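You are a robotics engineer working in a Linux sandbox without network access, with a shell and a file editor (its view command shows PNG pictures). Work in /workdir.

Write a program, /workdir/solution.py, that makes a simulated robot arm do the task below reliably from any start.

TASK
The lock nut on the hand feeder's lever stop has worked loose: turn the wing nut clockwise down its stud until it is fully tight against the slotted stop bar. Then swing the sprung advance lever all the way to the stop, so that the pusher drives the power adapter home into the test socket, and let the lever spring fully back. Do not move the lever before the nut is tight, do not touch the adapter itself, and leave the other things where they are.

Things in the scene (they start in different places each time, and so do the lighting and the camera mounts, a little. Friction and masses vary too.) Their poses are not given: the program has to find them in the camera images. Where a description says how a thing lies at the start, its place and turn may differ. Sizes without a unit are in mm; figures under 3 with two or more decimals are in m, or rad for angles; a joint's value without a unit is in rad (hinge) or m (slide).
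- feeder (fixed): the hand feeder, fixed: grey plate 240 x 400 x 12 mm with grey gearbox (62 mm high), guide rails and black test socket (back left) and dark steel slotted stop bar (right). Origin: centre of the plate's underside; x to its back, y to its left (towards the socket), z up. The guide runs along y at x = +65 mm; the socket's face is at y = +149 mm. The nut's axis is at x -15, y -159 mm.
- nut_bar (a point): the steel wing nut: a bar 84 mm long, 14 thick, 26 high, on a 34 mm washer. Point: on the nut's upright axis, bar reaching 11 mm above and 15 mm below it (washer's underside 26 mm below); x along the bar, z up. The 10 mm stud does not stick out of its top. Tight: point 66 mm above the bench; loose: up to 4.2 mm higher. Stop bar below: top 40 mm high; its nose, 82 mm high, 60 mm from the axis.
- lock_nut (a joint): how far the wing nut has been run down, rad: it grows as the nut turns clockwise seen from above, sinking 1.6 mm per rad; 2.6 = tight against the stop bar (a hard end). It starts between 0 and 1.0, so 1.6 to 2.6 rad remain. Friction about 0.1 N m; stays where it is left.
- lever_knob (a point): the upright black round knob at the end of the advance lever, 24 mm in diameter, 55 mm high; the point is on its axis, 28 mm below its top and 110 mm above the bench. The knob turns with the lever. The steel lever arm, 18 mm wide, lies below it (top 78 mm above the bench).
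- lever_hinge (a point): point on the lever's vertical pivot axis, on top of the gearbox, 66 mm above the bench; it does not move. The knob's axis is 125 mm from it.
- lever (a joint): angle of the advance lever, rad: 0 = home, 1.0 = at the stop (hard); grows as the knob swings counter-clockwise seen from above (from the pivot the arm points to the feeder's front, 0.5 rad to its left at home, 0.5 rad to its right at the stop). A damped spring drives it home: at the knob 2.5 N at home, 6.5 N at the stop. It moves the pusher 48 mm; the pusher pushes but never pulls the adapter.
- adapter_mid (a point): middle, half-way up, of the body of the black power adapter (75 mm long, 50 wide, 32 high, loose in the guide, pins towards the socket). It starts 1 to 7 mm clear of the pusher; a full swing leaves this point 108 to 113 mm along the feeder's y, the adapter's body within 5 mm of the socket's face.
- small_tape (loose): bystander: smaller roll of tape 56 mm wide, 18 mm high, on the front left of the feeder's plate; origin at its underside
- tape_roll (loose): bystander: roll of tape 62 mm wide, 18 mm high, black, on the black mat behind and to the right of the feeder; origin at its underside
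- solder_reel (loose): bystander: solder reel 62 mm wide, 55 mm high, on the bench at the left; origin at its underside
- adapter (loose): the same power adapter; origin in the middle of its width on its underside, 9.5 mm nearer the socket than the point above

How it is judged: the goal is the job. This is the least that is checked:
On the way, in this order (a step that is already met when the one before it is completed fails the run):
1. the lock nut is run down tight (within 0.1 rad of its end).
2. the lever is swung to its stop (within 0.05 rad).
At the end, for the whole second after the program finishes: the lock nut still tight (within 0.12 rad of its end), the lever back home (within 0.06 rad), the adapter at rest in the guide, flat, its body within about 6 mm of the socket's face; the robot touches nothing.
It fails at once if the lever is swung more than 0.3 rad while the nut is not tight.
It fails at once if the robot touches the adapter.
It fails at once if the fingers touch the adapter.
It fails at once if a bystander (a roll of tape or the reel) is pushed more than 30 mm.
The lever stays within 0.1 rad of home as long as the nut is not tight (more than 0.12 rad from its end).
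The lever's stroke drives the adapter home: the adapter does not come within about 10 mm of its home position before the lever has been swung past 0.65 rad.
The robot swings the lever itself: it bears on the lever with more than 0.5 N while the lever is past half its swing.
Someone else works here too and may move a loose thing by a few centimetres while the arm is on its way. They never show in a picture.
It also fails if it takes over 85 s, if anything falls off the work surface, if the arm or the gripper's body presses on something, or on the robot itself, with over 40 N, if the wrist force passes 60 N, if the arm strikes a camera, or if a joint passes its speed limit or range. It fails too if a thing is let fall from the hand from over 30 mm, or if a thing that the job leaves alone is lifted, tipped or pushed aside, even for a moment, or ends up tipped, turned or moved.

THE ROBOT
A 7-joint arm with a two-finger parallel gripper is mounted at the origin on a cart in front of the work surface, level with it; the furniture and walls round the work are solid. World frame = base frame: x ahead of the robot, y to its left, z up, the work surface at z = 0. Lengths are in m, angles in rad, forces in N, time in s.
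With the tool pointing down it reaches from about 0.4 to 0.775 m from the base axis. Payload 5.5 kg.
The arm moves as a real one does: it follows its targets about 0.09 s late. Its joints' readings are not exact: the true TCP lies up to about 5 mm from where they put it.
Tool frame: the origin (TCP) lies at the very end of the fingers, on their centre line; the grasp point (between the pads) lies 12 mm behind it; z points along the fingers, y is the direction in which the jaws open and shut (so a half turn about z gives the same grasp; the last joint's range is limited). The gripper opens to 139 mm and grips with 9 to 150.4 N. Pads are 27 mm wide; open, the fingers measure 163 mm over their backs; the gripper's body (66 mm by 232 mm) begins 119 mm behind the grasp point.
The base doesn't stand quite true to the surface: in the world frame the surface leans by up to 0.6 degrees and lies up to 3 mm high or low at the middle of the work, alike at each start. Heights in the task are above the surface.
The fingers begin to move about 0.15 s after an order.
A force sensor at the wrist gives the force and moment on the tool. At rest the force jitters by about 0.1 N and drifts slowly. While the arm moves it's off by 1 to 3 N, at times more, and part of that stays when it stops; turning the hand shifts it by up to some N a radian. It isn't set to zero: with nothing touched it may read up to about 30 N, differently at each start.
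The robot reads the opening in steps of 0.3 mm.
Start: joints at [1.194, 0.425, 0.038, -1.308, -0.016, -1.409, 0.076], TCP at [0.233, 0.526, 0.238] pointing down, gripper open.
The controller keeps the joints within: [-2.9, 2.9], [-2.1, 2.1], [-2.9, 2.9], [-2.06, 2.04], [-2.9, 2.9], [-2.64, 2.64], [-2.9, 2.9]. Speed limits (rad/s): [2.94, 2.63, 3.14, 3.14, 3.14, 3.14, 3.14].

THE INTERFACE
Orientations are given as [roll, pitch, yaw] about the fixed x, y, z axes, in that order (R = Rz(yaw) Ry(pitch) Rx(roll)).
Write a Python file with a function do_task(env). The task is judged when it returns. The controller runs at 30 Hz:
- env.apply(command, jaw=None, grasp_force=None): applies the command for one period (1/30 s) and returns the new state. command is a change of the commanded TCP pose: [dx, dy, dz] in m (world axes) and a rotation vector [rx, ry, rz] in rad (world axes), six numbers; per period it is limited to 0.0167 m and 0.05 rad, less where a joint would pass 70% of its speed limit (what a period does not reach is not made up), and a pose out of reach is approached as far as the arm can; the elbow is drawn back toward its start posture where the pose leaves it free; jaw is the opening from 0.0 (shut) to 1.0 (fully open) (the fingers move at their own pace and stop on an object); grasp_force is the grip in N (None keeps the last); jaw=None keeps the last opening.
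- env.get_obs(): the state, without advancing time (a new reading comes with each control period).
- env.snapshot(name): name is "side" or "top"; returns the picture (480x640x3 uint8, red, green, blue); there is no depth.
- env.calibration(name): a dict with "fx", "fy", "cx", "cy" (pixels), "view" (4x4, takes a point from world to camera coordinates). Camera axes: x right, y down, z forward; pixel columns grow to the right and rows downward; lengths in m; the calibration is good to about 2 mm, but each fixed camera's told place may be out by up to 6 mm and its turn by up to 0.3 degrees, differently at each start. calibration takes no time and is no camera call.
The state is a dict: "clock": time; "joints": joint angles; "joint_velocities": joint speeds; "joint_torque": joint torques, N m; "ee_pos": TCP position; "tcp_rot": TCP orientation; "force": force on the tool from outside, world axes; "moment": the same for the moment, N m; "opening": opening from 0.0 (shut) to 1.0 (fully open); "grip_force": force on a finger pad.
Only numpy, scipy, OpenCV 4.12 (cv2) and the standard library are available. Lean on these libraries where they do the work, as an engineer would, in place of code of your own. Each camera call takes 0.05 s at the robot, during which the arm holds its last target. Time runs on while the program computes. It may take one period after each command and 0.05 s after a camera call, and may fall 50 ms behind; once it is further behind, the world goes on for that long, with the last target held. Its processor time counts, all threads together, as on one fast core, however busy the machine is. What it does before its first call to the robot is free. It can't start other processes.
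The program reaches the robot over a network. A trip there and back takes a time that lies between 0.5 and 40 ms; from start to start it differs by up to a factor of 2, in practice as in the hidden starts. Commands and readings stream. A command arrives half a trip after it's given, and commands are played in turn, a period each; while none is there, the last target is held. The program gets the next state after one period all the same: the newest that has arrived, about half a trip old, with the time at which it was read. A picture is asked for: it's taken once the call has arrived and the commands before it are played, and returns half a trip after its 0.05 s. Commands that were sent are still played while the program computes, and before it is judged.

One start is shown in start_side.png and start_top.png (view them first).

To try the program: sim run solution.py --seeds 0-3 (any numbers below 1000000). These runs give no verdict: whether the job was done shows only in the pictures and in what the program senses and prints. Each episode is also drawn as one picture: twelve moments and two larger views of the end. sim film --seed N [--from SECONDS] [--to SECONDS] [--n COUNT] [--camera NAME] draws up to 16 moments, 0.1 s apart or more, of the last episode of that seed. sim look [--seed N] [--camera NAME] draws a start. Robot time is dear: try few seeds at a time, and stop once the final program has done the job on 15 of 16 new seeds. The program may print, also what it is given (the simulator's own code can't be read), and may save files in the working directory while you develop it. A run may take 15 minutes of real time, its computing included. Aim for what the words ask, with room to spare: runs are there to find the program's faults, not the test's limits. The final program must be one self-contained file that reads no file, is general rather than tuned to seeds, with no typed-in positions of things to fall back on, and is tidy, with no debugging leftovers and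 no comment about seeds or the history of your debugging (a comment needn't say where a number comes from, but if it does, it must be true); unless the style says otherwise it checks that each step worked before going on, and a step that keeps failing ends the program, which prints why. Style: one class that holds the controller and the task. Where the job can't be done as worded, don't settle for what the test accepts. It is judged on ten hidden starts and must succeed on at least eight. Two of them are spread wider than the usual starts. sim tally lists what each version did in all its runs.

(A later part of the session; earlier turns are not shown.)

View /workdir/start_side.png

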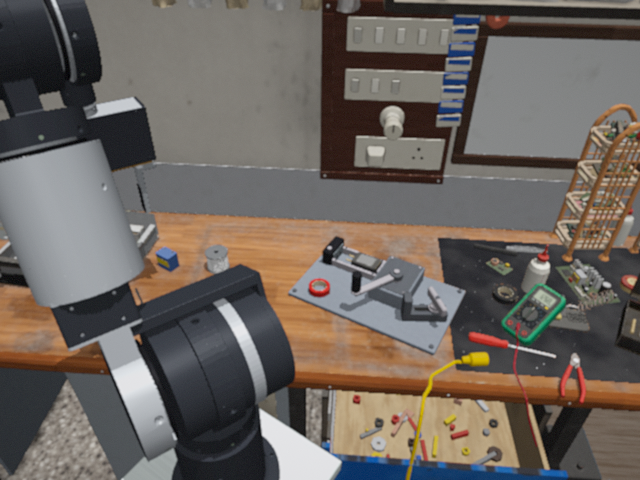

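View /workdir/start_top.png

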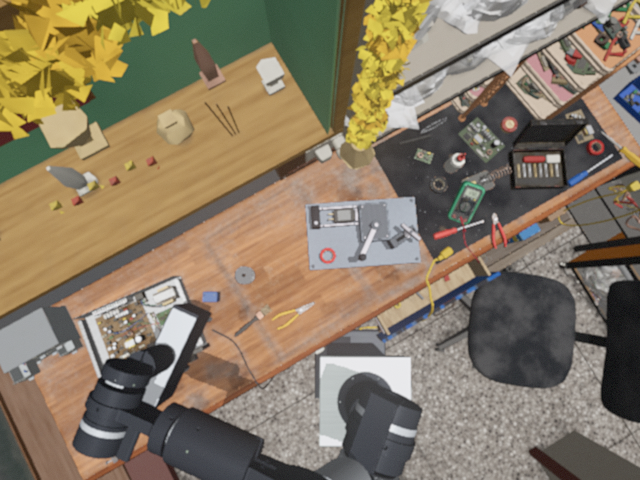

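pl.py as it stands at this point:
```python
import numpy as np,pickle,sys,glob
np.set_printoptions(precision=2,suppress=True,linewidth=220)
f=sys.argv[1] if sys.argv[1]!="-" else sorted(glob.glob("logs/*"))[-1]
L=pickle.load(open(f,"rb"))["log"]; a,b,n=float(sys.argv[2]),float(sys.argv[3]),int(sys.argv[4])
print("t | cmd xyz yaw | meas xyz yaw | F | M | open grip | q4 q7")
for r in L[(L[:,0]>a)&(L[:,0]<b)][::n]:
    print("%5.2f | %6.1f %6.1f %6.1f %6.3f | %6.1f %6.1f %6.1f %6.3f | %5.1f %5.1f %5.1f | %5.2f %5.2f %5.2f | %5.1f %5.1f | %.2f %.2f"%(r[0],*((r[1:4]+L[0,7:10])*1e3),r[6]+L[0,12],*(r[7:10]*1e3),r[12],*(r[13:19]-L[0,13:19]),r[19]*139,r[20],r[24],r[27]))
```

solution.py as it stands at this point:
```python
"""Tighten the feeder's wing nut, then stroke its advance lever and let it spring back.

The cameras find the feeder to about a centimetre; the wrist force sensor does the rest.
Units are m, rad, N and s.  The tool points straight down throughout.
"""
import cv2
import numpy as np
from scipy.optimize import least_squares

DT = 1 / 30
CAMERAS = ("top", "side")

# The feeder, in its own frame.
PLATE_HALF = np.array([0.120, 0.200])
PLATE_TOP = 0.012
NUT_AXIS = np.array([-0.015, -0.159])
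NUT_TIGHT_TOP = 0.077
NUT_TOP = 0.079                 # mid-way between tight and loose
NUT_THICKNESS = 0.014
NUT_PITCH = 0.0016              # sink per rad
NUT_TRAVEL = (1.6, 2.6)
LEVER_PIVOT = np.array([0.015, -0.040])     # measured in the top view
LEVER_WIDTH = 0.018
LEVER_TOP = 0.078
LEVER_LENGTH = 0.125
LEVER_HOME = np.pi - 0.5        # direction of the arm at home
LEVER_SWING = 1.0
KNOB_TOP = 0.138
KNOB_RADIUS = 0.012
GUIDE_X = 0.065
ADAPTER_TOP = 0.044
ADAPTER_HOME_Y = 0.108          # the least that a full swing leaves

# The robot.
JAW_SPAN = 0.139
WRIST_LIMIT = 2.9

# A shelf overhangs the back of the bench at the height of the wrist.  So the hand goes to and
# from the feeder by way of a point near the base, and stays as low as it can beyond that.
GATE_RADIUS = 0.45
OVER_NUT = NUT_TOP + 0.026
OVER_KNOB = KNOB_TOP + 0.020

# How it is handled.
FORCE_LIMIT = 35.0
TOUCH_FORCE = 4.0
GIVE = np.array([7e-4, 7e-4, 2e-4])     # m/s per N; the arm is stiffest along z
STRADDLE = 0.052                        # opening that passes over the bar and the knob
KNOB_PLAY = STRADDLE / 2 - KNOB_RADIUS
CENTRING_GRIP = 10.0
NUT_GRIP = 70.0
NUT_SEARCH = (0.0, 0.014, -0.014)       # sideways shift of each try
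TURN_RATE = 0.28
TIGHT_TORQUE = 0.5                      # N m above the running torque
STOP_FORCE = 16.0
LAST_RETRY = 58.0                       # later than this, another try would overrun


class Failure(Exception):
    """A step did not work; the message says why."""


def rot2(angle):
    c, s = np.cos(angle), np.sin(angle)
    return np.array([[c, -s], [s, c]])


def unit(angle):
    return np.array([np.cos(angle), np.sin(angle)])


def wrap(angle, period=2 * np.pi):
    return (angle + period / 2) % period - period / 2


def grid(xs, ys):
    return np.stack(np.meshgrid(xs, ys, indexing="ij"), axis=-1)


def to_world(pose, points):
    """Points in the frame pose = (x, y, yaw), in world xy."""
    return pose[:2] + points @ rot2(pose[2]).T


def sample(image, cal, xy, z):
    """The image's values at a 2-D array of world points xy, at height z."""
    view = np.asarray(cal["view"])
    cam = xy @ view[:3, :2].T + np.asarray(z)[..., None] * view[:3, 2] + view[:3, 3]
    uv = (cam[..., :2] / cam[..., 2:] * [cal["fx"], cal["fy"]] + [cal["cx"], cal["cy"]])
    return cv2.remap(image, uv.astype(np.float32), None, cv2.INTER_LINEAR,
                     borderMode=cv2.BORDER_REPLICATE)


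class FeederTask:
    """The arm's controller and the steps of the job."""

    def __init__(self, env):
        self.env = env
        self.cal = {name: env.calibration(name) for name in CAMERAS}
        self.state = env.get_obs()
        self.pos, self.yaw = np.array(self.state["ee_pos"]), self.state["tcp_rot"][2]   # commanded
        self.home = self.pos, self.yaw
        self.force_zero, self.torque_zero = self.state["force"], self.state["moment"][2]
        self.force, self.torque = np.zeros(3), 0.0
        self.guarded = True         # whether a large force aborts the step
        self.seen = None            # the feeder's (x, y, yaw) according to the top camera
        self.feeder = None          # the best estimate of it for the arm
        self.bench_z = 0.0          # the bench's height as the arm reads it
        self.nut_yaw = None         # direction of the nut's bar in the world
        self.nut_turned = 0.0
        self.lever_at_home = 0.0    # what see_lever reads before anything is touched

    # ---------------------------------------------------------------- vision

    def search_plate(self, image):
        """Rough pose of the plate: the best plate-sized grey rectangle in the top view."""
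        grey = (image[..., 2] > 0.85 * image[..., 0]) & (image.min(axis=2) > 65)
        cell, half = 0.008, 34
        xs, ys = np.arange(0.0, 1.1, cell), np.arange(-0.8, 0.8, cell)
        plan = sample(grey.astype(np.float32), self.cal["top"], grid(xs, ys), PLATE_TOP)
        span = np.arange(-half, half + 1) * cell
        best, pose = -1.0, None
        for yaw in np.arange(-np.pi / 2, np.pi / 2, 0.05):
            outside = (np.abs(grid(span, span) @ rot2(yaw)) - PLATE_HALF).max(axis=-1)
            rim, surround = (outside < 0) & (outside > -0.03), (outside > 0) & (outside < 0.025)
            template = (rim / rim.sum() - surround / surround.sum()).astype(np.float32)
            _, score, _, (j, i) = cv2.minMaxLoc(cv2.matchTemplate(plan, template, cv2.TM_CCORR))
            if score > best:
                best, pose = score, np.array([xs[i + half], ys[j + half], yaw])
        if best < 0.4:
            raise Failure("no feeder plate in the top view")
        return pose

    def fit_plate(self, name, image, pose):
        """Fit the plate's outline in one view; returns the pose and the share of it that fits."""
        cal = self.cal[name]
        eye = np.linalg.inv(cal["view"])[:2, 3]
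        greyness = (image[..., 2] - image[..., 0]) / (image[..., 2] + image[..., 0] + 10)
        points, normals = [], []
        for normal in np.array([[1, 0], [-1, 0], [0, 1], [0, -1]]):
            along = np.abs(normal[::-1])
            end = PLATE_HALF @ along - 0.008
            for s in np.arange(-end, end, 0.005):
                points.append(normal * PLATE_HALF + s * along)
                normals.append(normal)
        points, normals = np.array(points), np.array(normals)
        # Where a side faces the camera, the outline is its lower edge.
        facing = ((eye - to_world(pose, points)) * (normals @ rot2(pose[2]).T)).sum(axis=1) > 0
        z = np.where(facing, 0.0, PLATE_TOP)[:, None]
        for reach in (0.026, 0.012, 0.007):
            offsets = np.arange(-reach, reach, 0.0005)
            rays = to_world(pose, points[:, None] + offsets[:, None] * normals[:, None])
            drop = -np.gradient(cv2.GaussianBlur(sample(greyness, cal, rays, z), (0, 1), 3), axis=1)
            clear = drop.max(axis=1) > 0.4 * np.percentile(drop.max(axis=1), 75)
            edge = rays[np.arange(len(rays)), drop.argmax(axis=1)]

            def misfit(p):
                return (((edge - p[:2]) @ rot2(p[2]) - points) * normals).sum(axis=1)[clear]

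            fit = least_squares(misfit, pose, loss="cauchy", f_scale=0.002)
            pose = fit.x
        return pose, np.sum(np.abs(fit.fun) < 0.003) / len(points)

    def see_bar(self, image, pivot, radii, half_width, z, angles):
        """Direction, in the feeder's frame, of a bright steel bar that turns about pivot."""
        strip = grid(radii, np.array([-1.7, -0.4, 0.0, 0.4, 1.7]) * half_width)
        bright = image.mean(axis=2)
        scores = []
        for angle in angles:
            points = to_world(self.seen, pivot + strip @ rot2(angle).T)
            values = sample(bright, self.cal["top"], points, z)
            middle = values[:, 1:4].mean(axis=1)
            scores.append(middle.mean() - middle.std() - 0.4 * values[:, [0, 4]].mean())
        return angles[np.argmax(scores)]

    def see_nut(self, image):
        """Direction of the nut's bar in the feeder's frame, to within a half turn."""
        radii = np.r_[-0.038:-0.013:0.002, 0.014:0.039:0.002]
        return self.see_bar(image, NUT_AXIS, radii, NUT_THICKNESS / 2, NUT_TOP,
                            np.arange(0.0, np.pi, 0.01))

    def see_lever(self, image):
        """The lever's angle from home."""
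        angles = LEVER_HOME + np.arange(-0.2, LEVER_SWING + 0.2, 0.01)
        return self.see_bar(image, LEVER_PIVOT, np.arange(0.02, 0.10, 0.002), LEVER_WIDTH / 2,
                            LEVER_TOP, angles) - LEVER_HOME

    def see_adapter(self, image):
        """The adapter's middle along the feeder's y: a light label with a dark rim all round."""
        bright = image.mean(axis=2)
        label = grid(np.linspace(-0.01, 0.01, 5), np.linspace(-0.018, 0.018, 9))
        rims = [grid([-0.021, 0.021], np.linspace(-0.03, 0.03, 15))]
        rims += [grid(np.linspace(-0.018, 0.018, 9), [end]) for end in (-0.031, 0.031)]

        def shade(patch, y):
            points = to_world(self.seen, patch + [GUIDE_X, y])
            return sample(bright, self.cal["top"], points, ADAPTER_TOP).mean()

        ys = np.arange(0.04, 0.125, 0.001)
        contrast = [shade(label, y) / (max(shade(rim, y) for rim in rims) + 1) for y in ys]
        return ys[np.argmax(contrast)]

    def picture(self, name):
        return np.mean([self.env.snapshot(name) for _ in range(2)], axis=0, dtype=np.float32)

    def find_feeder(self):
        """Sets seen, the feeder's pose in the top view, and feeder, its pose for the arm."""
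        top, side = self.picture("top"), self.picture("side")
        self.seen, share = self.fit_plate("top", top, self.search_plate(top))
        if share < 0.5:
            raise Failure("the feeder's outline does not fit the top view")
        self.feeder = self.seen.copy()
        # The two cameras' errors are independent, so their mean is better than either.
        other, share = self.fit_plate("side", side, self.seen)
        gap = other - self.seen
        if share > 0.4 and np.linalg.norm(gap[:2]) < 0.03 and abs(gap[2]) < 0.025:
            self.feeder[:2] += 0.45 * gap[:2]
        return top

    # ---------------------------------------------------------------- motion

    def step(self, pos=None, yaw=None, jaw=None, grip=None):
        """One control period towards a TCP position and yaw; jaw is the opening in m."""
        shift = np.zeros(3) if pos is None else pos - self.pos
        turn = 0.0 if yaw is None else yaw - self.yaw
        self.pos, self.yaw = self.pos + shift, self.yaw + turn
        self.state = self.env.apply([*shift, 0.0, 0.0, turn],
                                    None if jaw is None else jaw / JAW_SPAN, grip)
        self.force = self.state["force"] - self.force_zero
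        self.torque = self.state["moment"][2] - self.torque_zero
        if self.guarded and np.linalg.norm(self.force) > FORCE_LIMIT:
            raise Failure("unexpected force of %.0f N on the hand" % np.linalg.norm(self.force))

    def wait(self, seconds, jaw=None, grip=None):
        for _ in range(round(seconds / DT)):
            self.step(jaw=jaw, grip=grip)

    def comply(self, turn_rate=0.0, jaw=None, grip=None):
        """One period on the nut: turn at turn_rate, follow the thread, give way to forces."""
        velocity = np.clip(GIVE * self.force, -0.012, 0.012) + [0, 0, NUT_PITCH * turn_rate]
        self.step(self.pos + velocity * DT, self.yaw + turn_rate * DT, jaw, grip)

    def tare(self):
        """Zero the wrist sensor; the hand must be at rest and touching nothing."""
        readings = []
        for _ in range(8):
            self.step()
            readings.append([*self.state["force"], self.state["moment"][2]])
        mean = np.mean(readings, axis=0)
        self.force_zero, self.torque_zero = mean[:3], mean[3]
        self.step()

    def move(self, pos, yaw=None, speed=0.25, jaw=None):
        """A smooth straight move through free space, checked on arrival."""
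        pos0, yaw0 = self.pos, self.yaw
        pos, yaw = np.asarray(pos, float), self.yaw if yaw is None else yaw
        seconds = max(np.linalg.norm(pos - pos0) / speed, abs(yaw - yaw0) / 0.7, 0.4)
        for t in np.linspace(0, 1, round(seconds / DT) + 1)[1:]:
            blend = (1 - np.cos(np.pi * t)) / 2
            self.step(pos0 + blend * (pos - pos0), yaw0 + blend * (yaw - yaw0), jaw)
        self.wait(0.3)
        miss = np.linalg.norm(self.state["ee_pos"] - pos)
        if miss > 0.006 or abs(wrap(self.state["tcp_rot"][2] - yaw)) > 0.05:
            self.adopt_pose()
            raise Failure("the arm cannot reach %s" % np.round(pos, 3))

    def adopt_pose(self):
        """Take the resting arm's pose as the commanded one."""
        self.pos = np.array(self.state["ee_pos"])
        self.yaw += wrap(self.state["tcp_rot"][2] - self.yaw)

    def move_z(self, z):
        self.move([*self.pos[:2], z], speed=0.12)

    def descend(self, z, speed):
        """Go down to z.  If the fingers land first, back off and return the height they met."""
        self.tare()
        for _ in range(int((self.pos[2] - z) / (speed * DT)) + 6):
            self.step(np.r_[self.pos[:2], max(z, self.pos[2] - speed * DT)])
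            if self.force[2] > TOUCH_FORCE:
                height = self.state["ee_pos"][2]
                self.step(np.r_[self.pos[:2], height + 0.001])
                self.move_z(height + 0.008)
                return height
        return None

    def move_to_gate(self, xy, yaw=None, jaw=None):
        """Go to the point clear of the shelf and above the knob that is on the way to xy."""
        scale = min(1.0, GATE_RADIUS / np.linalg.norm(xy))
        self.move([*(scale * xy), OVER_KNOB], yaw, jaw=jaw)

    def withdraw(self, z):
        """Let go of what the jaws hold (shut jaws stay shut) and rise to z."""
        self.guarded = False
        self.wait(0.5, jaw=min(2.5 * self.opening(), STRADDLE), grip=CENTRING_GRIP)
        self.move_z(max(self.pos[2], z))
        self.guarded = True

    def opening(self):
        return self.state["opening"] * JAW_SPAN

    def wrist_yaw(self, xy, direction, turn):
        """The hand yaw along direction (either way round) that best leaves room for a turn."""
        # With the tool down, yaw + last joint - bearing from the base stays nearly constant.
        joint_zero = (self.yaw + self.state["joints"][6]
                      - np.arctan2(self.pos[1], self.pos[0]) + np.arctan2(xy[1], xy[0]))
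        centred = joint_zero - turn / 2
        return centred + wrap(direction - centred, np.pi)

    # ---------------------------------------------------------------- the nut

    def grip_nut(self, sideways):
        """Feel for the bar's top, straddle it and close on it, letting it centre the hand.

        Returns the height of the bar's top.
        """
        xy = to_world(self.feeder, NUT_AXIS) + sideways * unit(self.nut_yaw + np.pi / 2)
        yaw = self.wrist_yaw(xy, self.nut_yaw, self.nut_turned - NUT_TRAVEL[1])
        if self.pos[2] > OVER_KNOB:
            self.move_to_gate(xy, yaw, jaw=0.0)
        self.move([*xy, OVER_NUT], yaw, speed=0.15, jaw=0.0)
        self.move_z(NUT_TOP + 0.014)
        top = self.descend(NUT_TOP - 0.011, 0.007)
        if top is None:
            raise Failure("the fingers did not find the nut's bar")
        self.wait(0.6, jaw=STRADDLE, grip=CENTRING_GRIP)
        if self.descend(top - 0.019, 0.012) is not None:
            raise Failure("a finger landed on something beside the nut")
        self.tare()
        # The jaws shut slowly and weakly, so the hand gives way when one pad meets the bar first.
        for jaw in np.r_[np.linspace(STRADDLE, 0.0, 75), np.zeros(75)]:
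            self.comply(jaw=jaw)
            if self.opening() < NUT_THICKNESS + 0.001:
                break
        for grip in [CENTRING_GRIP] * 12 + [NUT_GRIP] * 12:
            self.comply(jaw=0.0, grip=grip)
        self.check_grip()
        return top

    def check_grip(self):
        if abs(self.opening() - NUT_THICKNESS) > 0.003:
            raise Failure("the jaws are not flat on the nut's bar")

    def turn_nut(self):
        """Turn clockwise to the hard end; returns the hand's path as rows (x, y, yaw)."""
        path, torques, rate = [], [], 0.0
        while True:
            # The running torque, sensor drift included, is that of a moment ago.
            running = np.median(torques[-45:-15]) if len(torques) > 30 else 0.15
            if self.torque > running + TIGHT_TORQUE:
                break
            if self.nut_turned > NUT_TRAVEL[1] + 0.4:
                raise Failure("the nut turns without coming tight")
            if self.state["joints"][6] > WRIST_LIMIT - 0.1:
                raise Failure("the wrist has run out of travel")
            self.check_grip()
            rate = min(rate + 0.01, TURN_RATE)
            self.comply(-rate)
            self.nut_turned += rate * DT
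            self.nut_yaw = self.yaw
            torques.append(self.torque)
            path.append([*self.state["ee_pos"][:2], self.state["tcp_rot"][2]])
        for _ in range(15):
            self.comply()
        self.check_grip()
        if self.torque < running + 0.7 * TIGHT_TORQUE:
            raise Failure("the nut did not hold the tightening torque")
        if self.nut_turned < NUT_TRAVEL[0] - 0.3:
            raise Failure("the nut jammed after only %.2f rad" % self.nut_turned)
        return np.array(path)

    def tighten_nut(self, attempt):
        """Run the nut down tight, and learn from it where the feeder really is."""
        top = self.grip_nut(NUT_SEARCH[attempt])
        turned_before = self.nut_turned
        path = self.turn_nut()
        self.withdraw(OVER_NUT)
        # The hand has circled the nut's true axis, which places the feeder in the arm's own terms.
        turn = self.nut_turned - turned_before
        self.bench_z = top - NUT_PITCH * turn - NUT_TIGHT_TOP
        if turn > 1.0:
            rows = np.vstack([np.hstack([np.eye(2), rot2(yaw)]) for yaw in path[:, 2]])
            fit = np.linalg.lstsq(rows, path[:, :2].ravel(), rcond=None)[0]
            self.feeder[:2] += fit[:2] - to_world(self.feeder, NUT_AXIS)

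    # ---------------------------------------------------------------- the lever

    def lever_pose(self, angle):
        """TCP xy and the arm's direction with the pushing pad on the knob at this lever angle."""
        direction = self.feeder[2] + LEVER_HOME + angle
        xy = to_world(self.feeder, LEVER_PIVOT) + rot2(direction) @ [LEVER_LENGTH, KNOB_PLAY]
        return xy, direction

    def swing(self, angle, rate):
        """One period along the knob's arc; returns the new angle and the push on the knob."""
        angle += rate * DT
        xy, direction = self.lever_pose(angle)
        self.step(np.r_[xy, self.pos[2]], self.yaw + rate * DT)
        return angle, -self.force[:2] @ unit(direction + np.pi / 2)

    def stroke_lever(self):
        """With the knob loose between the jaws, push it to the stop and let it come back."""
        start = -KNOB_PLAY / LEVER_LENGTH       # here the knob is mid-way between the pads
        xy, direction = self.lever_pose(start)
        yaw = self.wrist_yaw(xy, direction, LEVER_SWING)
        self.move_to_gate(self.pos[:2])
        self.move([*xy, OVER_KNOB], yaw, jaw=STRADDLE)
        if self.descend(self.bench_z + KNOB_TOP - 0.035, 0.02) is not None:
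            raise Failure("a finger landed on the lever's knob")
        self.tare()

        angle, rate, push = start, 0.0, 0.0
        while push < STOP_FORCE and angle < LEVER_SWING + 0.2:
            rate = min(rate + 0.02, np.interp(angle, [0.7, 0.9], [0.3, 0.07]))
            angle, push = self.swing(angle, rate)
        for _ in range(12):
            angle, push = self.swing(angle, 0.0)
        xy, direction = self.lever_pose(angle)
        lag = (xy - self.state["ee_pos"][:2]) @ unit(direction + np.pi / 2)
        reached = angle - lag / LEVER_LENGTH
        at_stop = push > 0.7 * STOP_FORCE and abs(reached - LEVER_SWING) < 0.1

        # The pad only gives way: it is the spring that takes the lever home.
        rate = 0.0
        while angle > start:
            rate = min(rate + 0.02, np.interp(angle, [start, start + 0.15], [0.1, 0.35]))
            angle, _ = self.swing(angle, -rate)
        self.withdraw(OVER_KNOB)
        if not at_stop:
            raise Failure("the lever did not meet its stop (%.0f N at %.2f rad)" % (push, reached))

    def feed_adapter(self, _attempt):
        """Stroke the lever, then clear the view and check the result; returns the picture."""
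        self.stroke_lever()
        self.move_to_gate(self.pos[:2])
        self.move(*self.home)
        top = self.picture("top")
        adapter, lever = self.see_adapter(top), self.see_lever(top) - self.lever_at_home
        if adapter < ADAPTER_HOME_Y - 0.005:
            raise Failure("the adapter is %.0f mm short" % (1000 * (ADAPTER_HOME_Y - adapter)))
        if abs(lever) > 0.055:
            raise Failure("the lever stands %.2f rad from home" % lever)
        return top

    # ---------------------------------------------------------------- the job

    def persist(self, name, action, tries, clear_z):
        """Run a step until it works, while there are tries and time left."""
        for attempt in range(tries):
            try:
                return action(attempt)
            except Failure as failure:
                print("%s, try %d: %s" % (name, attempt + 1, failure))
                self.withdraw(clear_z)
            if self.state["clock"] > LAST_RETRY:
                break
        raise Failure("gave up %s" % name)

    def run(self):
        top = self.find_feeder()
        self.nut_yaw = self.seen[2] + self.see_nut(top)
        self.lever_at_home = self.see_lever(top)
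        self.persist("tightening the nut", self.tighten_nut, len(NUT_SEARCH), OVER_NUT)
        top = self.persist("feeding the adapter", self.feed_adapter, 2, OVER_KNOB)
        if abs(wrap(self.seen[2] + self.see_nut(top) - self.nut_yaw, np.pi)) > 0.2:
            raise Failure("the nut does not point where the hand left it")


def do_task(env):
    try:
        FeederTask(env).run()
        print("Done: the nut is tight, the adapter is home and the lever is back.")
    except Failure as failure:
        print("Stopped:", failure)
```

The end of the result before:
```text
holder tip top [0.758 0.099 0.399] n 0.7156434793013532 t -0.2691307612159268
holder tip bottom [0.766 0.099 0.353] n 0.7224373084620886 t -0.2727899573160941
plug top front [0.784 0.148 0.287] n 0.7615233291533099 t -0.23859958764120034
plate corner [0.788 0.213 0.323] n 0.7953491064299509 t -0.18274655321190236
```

```bash
cd /workdir; sim run dev.py --seeds 138 >/dev/null 2>&1 & wait; sim film --seed 138 --from 20.8 --to 22.85 --n 8 --camera side; ls -t logs | head -2
```

```text
picture: /workdir/pics/part_0_138.png
1799223365_2245.pkl
1799223269_2225.pkl
```

View /workdir/pics/part_0_138.png

```bash
cd /workdir; python3 pl.py logs/1799223269_2225.pkl 12 27 9; sim tally
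```

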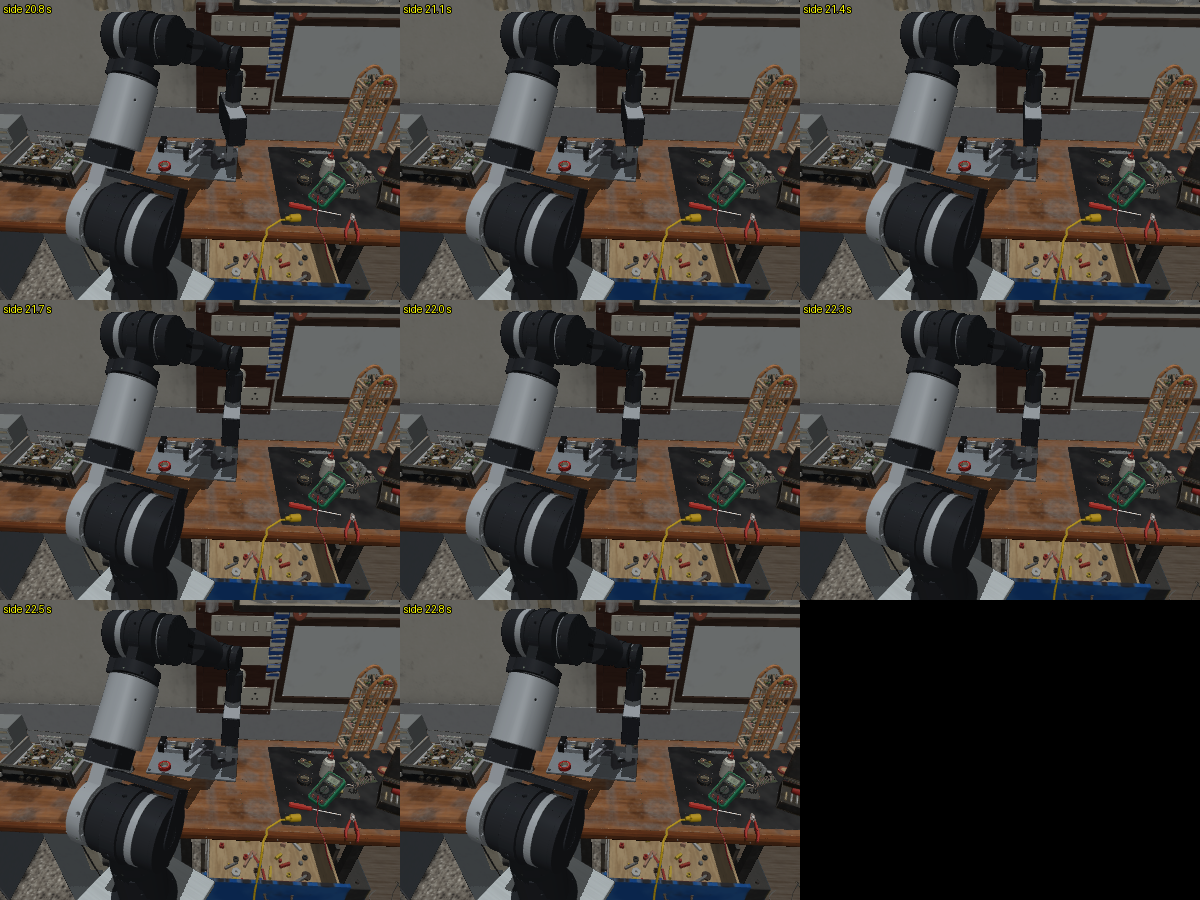

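```text
t | cmd xyz yaw | meas xyz yaw | F | M | open grip | q4 q7
12.03 |  651.5  -32.0   63.3  0.643 |  651.6  -31.7   63.1  0.643 |   0.1  -0.1   0.1 | -0.00  0.00  0.04 |  51.9   0.0 | -1.32 -0.61
12.32 |  651.5  -32.0   63.3  0.643 |  651.5  -31.7   63.0  0.643 |   0.1  -0.0  -0.1 |  0.02  0.01  0.05 |  48.8   0.0 | -1.32 -0.61
12.62 |  651.5  -32.0   63.3  0.643 |  651.6  -31.7   63.1  0.643 |   0.2  -0.1  -0.1 |  0.00  0.01  0.04 |  42.6   0.0 | -1.32 -0.61
12.93 |  651.5  -32.0   63.3  0.643 |  651.7  -31.7   63.5  0.643 |   0.6   0.2  -0.0 |  0.00  0.02  0.03 |  36.0   0.0 | -1.32 -0.61
13.22 |  651.5  -32.0   63.3  0.643 |  651.8  -31.7   63.5  0.643 |   0.2  -0.1   0.0 |  0.00  0.01  0.02 |  29.8   0.0 | -1.32 -0.61
13.53 |  651.6  -32.0   63.3  0.643 |  651.8  -31.7   63.5  0.643 |   0.4  -0.0  -0.3 |  0.01  0.01  0.04 |  23.6   0.0 | -1.32 -0.61
13.82 |  651.9  -32.3   63.2  0.643 |  652.5  -32.8   63.6  0.643 |   7.1  -4.9  -5.2 | -1.46 -1.75 -0.03 |  17.1   4.1 | -1.32 -0.61
14.12 |  653.3  -33.4   62.7  0.643 |  653.5  -34.2   63.9  0.641 |   1.7  -3.6  -5.0 | -0.94 -0.22 -0.03 |  14.0  10.0 | -1.32 -0.61
14.43 |  653.1  -34.0   62.8  0.643 |  653.6  -34.2   63.8  0.642 |  -2.3  -2.4   7.7 | -0.62  0.75 -0.08 |  14.0  70.0 | -1.31 -0.61
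14.72 |  652.5  -34.3   63.3  0.643 |  653.7  -34.3   63.8  0.643 |  -2.3  -0.8   9.8 | -0.14  0.83 -0.08 |  14.0  70.0 | -1.31 -0.61
15.03 |  652.3  -34.6   63.8  0.631 |  653.6  -34.2   63.8  0.640 |   2.0  -3.0   2.9 | -0.89 -0.44  0.04 |  14.0  70.0 | -1.31 -0.61
15.32 |  653.5  -35.0   63.6  0.592 |  653.5  -34.3   63.9  0.610 |   6.0  -1.3 -14.1 | -0.46 -1.58  0.16 |  14.0  70.0 | -1.31 -0.58
15.62 |  653.8  -34.9   63.2  0.526 |  653.6  -34.3   63.7  0.554 |  -1.4   1.4   2.1 |  0.57  0.66  0.14 |  14.0  70.0 | -1.31 -0.53
15.93 |  653.4  -34.6   63.2  0.442 |  653.6  -34.3   63.6  0.474 |   0.2   1.1   0.3 |  0.39  0.01  0.13 |  14.0  70.0 | -1.30 -0.46
16.23 |  653.3  -34.4   63.1  0.358 |  653.6  -34.2   63.4  0.390 |  -2.2   0.7   3.5 |  0.39  0.79  0.14 |  14.0  70.0 | -1.30 -0.38
16.52 |  653.2  -34.3   63.0  0.274 |  653.6  -34.2   63.3  0.306 |  -0.4   0.3   0.1 |  0.10  0.25  0.13 |  14.0  70.0 | -1.29 -0.30
16.82 |  653.2  -34.3   62.9  0.190 |  653.5  -34.1   63.2  0.222 |   0.3  -1.0  -0.5 | -0.00  0.00  0.14 |  14.0  70.0 | -1.29 -0.22
17.12 |  653.3  -34.4   62.7  0.106 |  653.5  -34.1   63.0  0.138 |   0.9  -0.6  -0.3 |  0.06 -0.04  0.12 |  14.0  70.0 | -1.29 -0.14
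17.43 |  653.4  -34.4   62.6  0.022 |  653.5  -34.1   62.9  0.054 |  -0.1  -0.0   0.3 |  0.15  0.17  0.13 |  14.0  70.0 | -1.28 -0.06
17.73 |  653.4  -34.5   62.5 -0.062 |  653.5  -34.1   62.8 -0.030 |   0.6   0.1   0.4 |  0.27  0.23  0.13 |  14.0  70.0 | -1.28 0.02
18.02 |  653.4  -34.4   62.4 -0.146 |  653.6  -34.0   62.6 -0.114 |  -0.2   0.7  -0.3 |  0.36  0.27  0.14 |  14.0  70.0 | -1.28 0.10
18.32 |  653.3  -34.3   62.2 -0.230 |  653.5  -34.0   62.5 -0.198 |  -0.1   0.2  -0.3 |  0.36  0.31  0.12 |  14.0  70.0 | -1.28 0.18
18.62 |  653.3  -34.2   62.0 -0.314 |  653.6  -34.0   62.4 -0.282 |  -0.1  -0.4  -0.5 |  0.32  0.17  0.13 |  14.0  70.0 | -1.28 0.26
18.93 |  653.3  -34.2   61.9 -0.398 |  653.5  -33.9   62.2 -0.366 |  -0.2   0.2   0.0 |  0.37  0.18  0.11 |  14.0  70.0 | -1.28 0.34
19.23 |  653.3  -34.2   61.7 -0.482 |  653.5  -33.9   62.1 -0.450 |   0.5  -0.3  -0.7 |  0.39  0.06  0.12 |  14.0  70.0 | -1.27 0.42
19.52 |  653.4  -34.2   61.6 -0.566 |  653.6  -33.9   61.9 -0.534 |   0.6   0.1   0.2 |  0.45  0.09  0.12 |  14.0  70.0 | -1.27 0.50
19.82 |  653.4  -34.2   61.5 -0.650 |  653.6  -33.8   61.8 -0.618 |   0.7  -0.2   1.0 |  0.49  0.14  0.11 |  14.0  70.0 | -1.27 0.59
20.12 |  653.4  -34.1   61.4 -0.734 |  653.6  -33.8   61.7 -0.702 |   0.9  -0.2  -0.2 |  0.50 -0.03  0.11 |  14.0  70.0 | -1.27 0.67
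20.43 |  653.4  -34.1   61.2 -0.818 |  653.6  -33.8   61.5 -0.786 |   0.5   0.2  -0.2 |  0.53  0.04  0.10 |  14.0  70.0 | -1.27 0.75
20.73 |  653.5  -34.0   61.1 -0.902 |  653.6  -33.8   61.4 -0.870 |  -0.1  -0.0   0.1 |  0.57  0.10  0.07 |  14.0  70.0 | -1.27 0.83
21.02 |  653.5  -34.0   60.9 -0.986 |  653.7  -33.7   61.3 -0.954 |   0.0   0.3   0.0 |  0.52  0.02  0.09 |  14.0  70.0 | -1.27 0.92
21.32 |  653.6  -34.0   60.8 -1.070 |  653.7  -33.7   61.1 -1.038 |   0.8   0.0  -0.2 |  0.51 -0.06  0.08 |  14.0  70.0 | -1.27 1.00
21.62 |  653.5  -33.9   60.7 -1.154 |  653.7  -33.7   61.0 -1.122 |   1.4  -0.2  -1.3 |  0.40 -0.39  0.06 |  14.0  70.0 | -1.27 1.08
21.93 |  653.6  -33.9   60.6 -1.238 |  653.8  -33.7   60.8 -1.206 |  -1.7   0.4   2.9 |  0.64  0.64  0.04 |  14.0  70.0 | -1.27 1.17
22.23 |  653.7  -34.0   60.4 -1.322 |  653.7  -33.7   60.8 -1.289 |   2.9  -0.5  -2.1 |  0.41 -0.91  0.32 |  14.0  70.0 | -1.27 1.25
22.52 |  653.4  -34.1   60.6 -1.340 |  653.9  -33.7   60.6 -1.338 |  -7.0   0.0  19.6 |  0.57  2.08  1.33 |  14.0  70.3 | -1.27 1.30
22.82 |  653.1  -34.4   61.1 -1.340 |  653.7  -33.7   60.7 -1.339 |   3.5  -2.3  -0.5 | -0.11 -0.99  1.37 |  14.0  70.3 | -1.27 1.31
23.12 |  653.1  -34.4   61.1 -1.340 |  652.9  -34.1   61.0 -1.342 |   0.2  -0.6   0.1 |  0.07  0.01 -0.05 |  33.2   0.0 | -1.28 1.32
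23.43 |  653.1  -34.4   72.0 -1.340 |  653.3  -34.1   61.7 -1.341 |   1.7  -0.3  -0.7 |  0.09 -0.19 -0.05 |  34.8   0.0 | -1.28 1.32
23.73 |  653.1  -34.4  105.0 -1.340 |  654.3  -34.2  101.6 -1.341 |  -0.2  -1.6   2.9 |  0.09  0.01 -0.04 |  35.1   0.0 | -1.24 1.33
24.02 |  652.3  -34.3  105.2 -1.340 |  653.9  -34.0  105.8 -1.340 |   0.2  -0.3  -0.3 |  0.07  0.01 -0.05 |  35.1   0.0 | -1.24 1.34
24.32 |  582.7  -30.7  123.3 -1.340 |  617.7  -33.5  106.8 -1.342 |   1.2  -0.8  -2.0 |  0.06 -0.25 -0.04 |  35.1   0.0 | -1.34 1.33
24.62 |  477.0  -25.1  150.8 -1.340 |  512.8  -27.9  140.9 -1.342 |   0.4   0.7   0.7 |  0.09  0.13 -0.05 |  35.1   0.0 | -1.63 1.32
24.93 |  449.4  -23.6  158.0 -1.340 |  450.5  -22.8  160.9 -1.339 |  -1.8  -0.1   1.3 |  0.10  0.26 -0.04 |  35.1   0.0 | -1.77 1.33
25.23 |  450.5  -21.7  158.0 -1.328 |  449.1  -23.8  156.3 -1.341 |   0.4  -0.9   0.4 |  0.06 -0.03 -0.05 |  35.1   0.0 | -1.77 1.33
25.52 |  466.1    5.0  158.0 -1.151 |  459.1   -9.1  158.7 -1.241 |   1.0  -1.8   0.9 |  0.01  0.05 -0.05 |  51.6   0.0 | -1.76 1.27
25.82 |  493.5   51.9  158.0 -0.841 |  483.2   32.6  158.8 -0.969 |   0.1   0.3  -0.2 |  0.03  0.02 -0.00 |  51.9   0.0 | -1.71 1.10
26.12 |  520.1   97.5  158.0 -0.540 |  511.7   81.8  158.5 -0.647 |  -0.0  -1.8   0.2 |  0.11  0.01  0.04 |  51.9   0.0 | -1.64 0.90
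26.43 |  533.8  121.1  158.0 -0.385 |  531.4  116.1  157.9 -0.423 |  -0.1   1.2   0.9 |  0.12 -0.02  0.03 |  51.9   0.0 | -1.58 0.75
26.73 |  534.3  121.9  158.0 -0.379 |  534.8  122.0  158.5 -0.378 |   0.3  -0.4   0.1 |  0.03  0.04  0.04 |  51.9   0.0 | -1.56 0.71
version 1, cap.py: 5 runs, on seeds 0-3,138; peak wrist force 0 N, highest fall 0 mm, largest shift of a thing to be left alone 0 mm
version 2, dev.py: 1 runs, on seeds 2; peak wrist force 32 N, highest fall 0 mm, largest shift of a thing to be left alone 0 mm
version 3, dev.py: 1 runs, on seeds 0; peak wrist force 21 N, highest fall 0 mm, largest shift of a thing to be left alone 0 mm
version 4, dev.py: 3 runs, on seeds 106,137,139; peak wrist force 22 N, highest fall 0 mm, largest shift of a thing to be left alone 0 mm
version 5, dev_err.py: 1 runs, on seeds 114; peak wrist force 62 N, highest fall 0 mm, largest shift of a thing to be left alone 0 mm
version 6, probe.py: 1 runs, on seeds 139; peak wrist force 2 N, highest fall 0 mm, largest shift of a thing to be left alone 0 mm
version 7, dev.py: 3 runs, on seeds 106,137-138; peak wrist force 46 N, highest fall 0 mm, largest shift of a thing to be left alone 0 mm
version 8, dev_err.py: 1 runs, on seeds 114; peak wrist force 22 N, highest fall 0 mm, largest shift of a thing to be left alone 0 mm
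version 9, solution.py as it stands: 2 runs, on seeds 126,138; peak wrist force 46 N, highest fall 0 mm, largest shift of a thing to be left alone 0 mm
```

```bash
cd /workdir; python3 - <<'E'
s=open("solution.py").read()
def rep(a,b):
    global s
    assert a in s,a
    s=s.replace(a,b)
rep('''        path = self.turn_nut()
        self.withdraw(OVER_NUT)
''','''        path = self.turn_nut()
''')
rep('''            self.feeder[:2] += fit[:2] - to_world(self.feeder, NUT_AXIS)
''','''            self.feeder[:2] += fit[:2] - to_world(self.feeder, NUT_AXIS)
        self.leave_nut()

    def leave_nut(self):
        """Let go of the tight nut and rise clear of it."""
        self.wait(0.4, jaw=STRADDLE, grip=CENTRING_GRIP)
        # With the bar along the feeder, the gripper's long body points at the wall and may be
        # under its fittings.  Wide jaws leave room to draw it forward before it rises.
        if abs(wrap(self.yaw - self.feeder[2] - np.pi / 2, np.pi)) < 0.2:
            self.wait(0.6, jaw=2 * DRAW_FORWARD + 0.032)
            forward = to_world(self.feeder, NUT_AXIS - [DRAW_FORWARD, 0.0])
            self.move([*forward, self.pos[2]], speed=0.06)
        self.move_z(OVER_NUT)
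''')
rep("OVER_KNOB = KNOB_TOP + 0.020\n","OVER_KNOB = KNOB_TOP + 0.020\nDRAW_FORWARD = 0.045\n")
rep("[7e-4, 7e-4, 2e-4])     #","[6e-4, 6e-4, 1.5e-4])   #")
rep('''        self.move_to_gate(self.pos[:2])
        self.move([*xy, OVER_KNOB], yaw, jaw=STRADDLE)''','''        self.move_to_gate(self.pos[:2], jaw=STRADDLE)
        self.move([*xy, OVER_KNOB], yaw)''')
rep("so their mean is better than either","so a blend is likely to be better than either")
open("solution.py","w").write(s)
E
awk 'length>100' solution.py; sim run solution.py --seeds 138; sim film --seed 138 --from 21 --to 27 --n 12 --camera side
```

```text
seed 138: ran (47.08 s, 0.1 s of it while the program computed)
  peaks (forces smoothed over 0.04 s; joint_speed as a share of its limit): {'wrist_N': 22.05, 'joint_speed': 0.33}
  printed:
    Done: the nut is tight, the adapter is home and the lever is back.
seed 138 drawn, picture: /workdir/pics/film_19_138.png
1 run
picture: /workdir/pics/part_1_138.png
```

View /workdir/pics/part_1_138.png

```bash
cd /workdir; sim run solution.py --seeds 5000-5007
```

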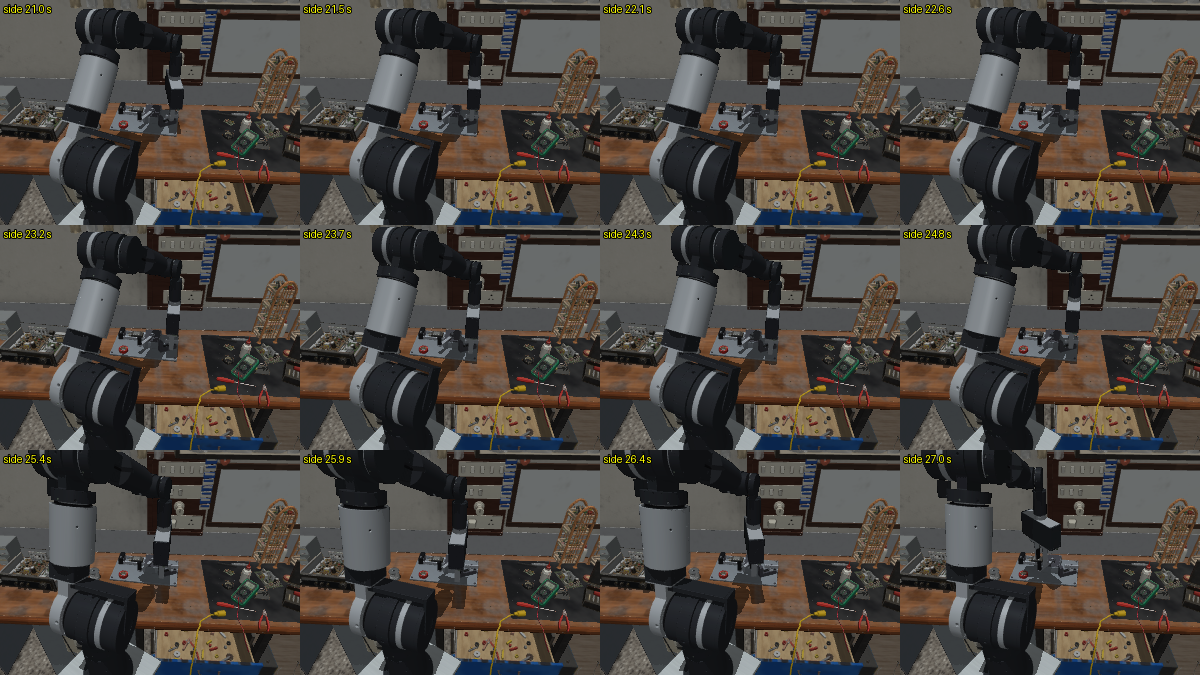

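```text
seed 5000: ran (49.35 s)
  peaks (forces smoothed over 0.04 s; joint_speed as a share of its limit): {'wrist_N': 20.96, 'joint_speed': 0.3}
  printed:
    Done: the nut is tight, the adapter is home and the lever is back.
seed 5001: ran (46.48 s, 0.06 s of it while the program computed)
  peaks (forces smoothed over 0.04 s; joint_speed as a share of its limit): {'wrist_N': 22.11, 'joint_speed': 0.33}
  printed:
    Done: the nut is tight, the adapter is home and the lever is back.
seed 5002: ran (46.48 s, 0.07 s of it while the program computed)
  peaks (forces smoothed over 0.04 s; joint_speed as a share of its limit): {'wrist_N': 20.6, 'joint_speed': 0.24}
  printed:
    Done: the nut is tight, the adapter is home and the lever is back.
seed 5003: ran (50.53 s, 0.07 s of it while the program computed)
  peaks (forces smoothed over 0.04 s; joint_speed as a share of its limit): {'wrist_N': 21.86, 'joint_speed': 0.35}
  printed:
    Done: the nut is tight, the adapter is home and the lever is back.
seed 5004: ran (46.49 s, 0.07 s of it while the program computed)
  peaks (forces smoothed over 0.04 s; joint_speed as a share of its limit): {'wrist_N': 22.17, 'joint_speed': 0.33}
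  printed:
    Done: the nut is tight, the adapter is home and the lever is back.
seed 5005: ran (48.24 s, 0.05 s of it while the program computed)
  peaks (forces smoothed over 0.04 s; joint_speed as a share of its limit): {'wrist_N': 21.65, 'joint_speed': 0.33}
  printed:
    Done: the nut is tight, the adapter is home and the lever is back.
seed 5006: ran (46.93 s, 0.06 s of it while the program computed)
  peaks (forces smoothed over 0.04 s; joint_speed as a share of its limit): {'wrist_N': 21.55, 'joint_speed': 0.33}
  printed:
    Done: the nut is tight, the adapter is home and the lever is back.
seed 5007: ran (47.59 s, 0.06 s of it while the program computed)
  peaks (forces smoothed over 0.04 s; joint_speed as a share of its limit): {'wrist_N': 21.76, 'joint_speed': 0.31}
  printed:
    Done: the nut is tight, the adapter is home and the lever is back.
seed 5000 drawn, picture: /workdir/pics/film_27_5000.png
seed 5001 drawn, picture: /workdir/pics/film_27_5001.png
seed 5002 drawn, picture: /workdir/pics/film_27_5002.png
seed 5003 drawn, picture: /workdir/pics/film_27_5003.png
seed 5004 drawn, picture: /workdir/pics/film_27_5004.png
seed 5005 drawn, picture: /workdir/pics/film_27_5005.png
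seed 5006 drawn, picture: /workdir/pics/film_27_5006.png
seed 5007 drawn, picture: /workdir/pics/film_27_5007.png
8 run
```

```bash
cd /workdir; sim run solution.py --seeds 5008-5015 | grep -v drawn; sim tally | tail -2
python3 -c "
import cv2,glob,numpy as np
a=[]
for s in range(5000,5016):
    im=cv2.imread(glob.glob('pics/film_*_%d.png'%s)[0])[675+140:675+290,210:440]
    im=cv2.resize(im,None,fx=2,fy=2,interpolation=cv2.INTER_CUBIC); im=cv2.convertScaleAbs(im,alpha=1.4); cv2.putText(im,str(s),(5,20),0,.7,(255,255,255),2); a.append(im)
cv2.imwrite('v.png',np.vstack([np.hstack(a[i:i+4]) for i in range(0,16,4)]))"
```

View /workdir/v.png

```text
seed 5008: ran (47.93 s, 0.08 s of it while the program computed)
  peaks (forces smoothed over 0.04 s; joint_speed as a share of its limit): {'wrist_N': 22.18, 'joint_speed': 0.32}
  printed:
    Done: the nut is tight, the adapter is home and the lever is back.
seed 5009: ran (48.28 s, 0.07 s of it while the program computed)
  peaks (forces smoothed over 0.04 s; joint_speed as a share of its limit): {'wrist_N': 21.03, 'joint_speed': 0.34}
  printed:
    Done: the nut is tight, the adapter is home and the lever is back.
seed 5010: ran (49.58 s, 0.1 s of it while the program computed)
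  peaks (forces smoothed over 0.04 s; joint_speed as a share of its limit): {'wrist_N': 20.69, 'joint_speed': 0.32}
  printed:
    Done: the nut is tight, the adapter is home and the lever is back.
seed 5011: ran (48.02 s, 0.07 s of it while the program computed)
  peaks (forces smoothed over 0.04 s; joint_speed as a share of its limit): {'wrist_N': 22.54, 'joint_speed': 0.25}
  printed:
    Done: the nut is tight, the adapter is home and the lever is back.
seed 5012: ran (48.51 s, 0.12 s of it while the program computed)
  peaks (forces smoothed over 0.04 s; joint_speed as a share of its limit): {'wrist_N': 22.06, 'joint_speed': 0.33}
  printed:
    Done: the nut is tight, the adapter is home and the lever is back.
seed 5013: ran (48.64 s, 0.07 s of it while the program computed)
  peaks (forces smoothed over 0.04 s; joint_speed as a share of its limit): {'wrist_N': 21.01, 'joint_speed': 0.28}
  printed:
    Done: the nut is tight, the adapter is home and the lever is back.
seed 5014: ran (46.31 s, 0.05 s of it while the program computed)
  peaks (forces smoothed over 0.04 s; joint_speed as a share of its limit): {'wrist_N': 21.95, 'joint_speed': 0.33}
  printed:
    Done: the nut is tight, the adapter is home and the lever is back.
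seed 5015: ran (48.63 s, 0.05 s of it while the program computed)
  peaks (forces smoothed over 0.04 s; joint_speed as a share of its limit): {'wrist_N': 21.76, 'joint_speed': 0.32}
  printed:
    Done: the nut is tight, the adapter is home and the lever is back.
8 run
version 9, solution.py: 2 runs, on seeds 126,138; peak wrist force 46 N, highest fall 0 mm, largest shift of a thing to be left alone 0 mm
version 10, solution.py as it stands: 17 runs, on seeds 138,5000-5015; peak wrist force 22 N, highest fall 0 mm, largest shift of a thing to be left alone 0 mm
```

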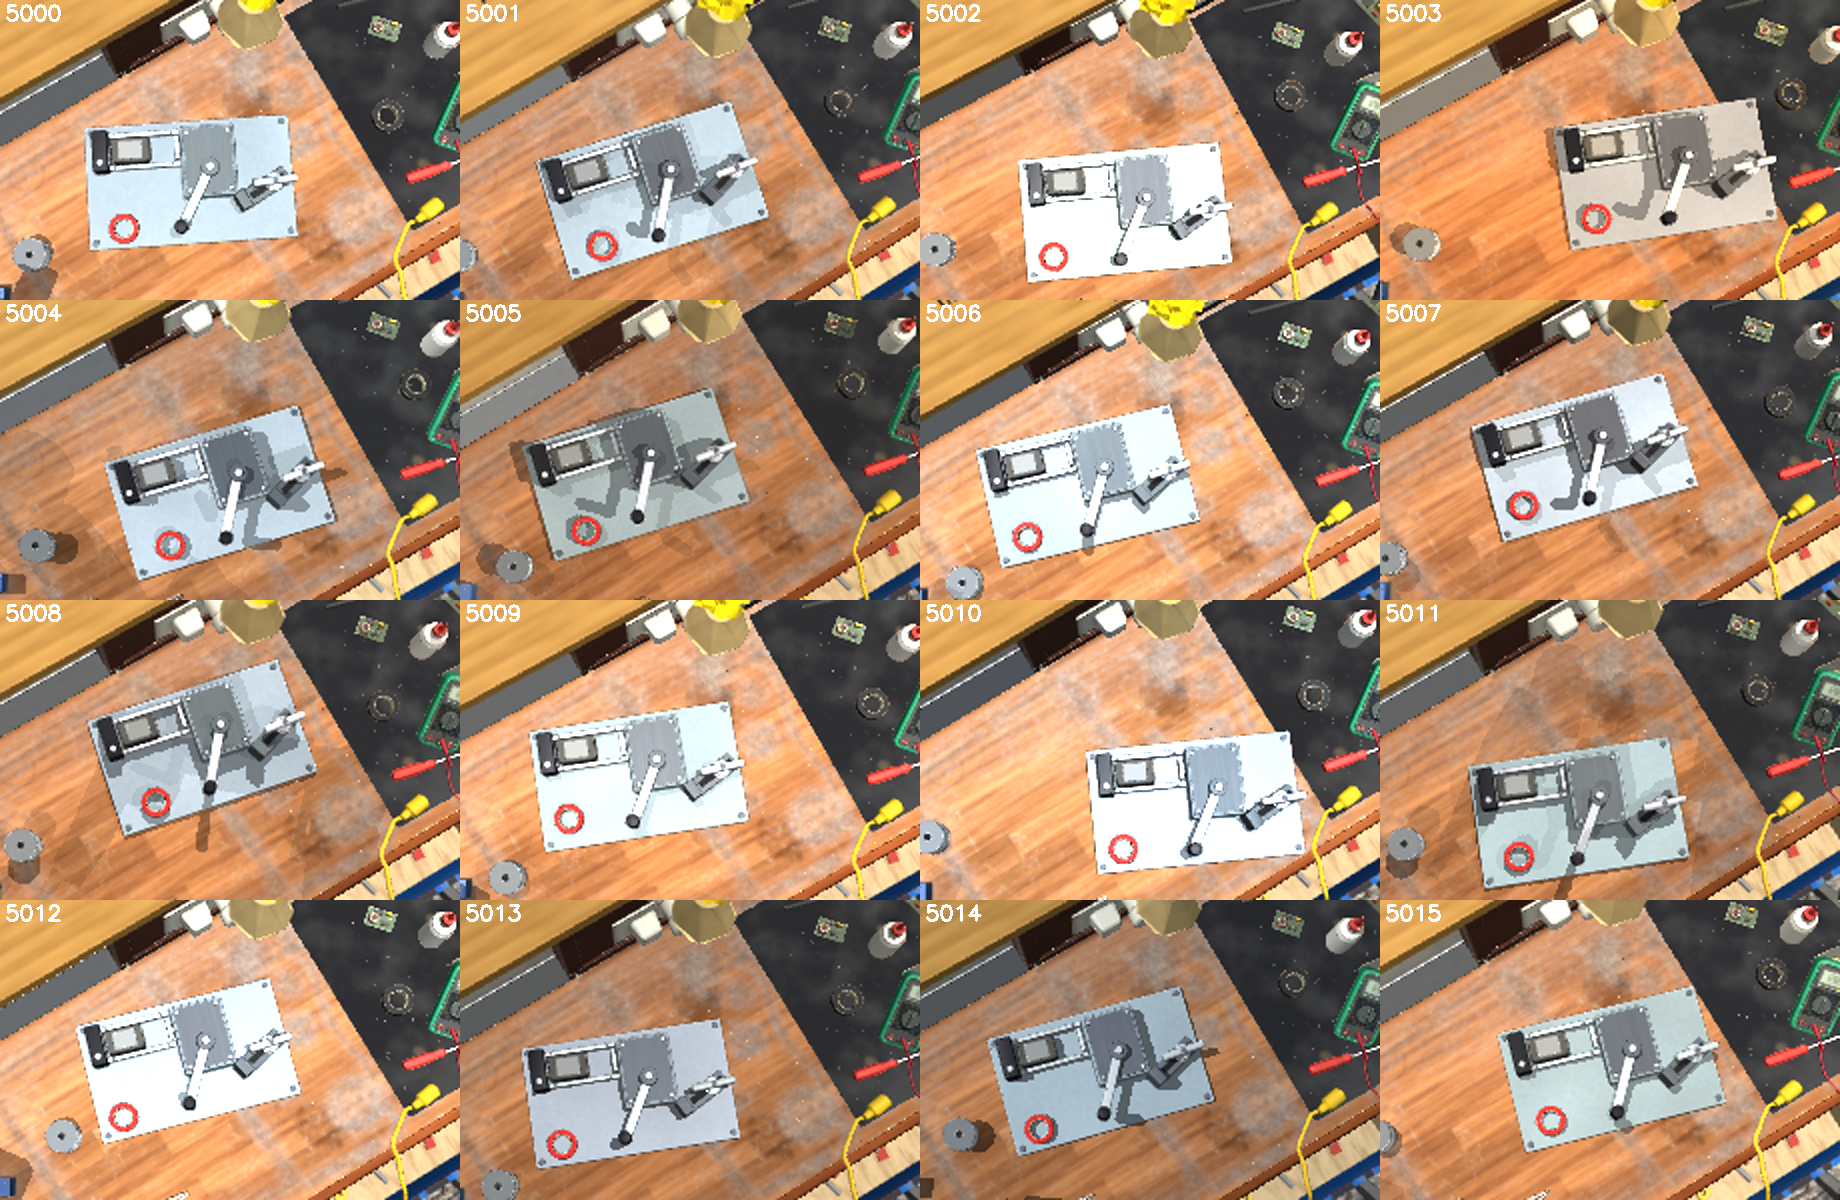

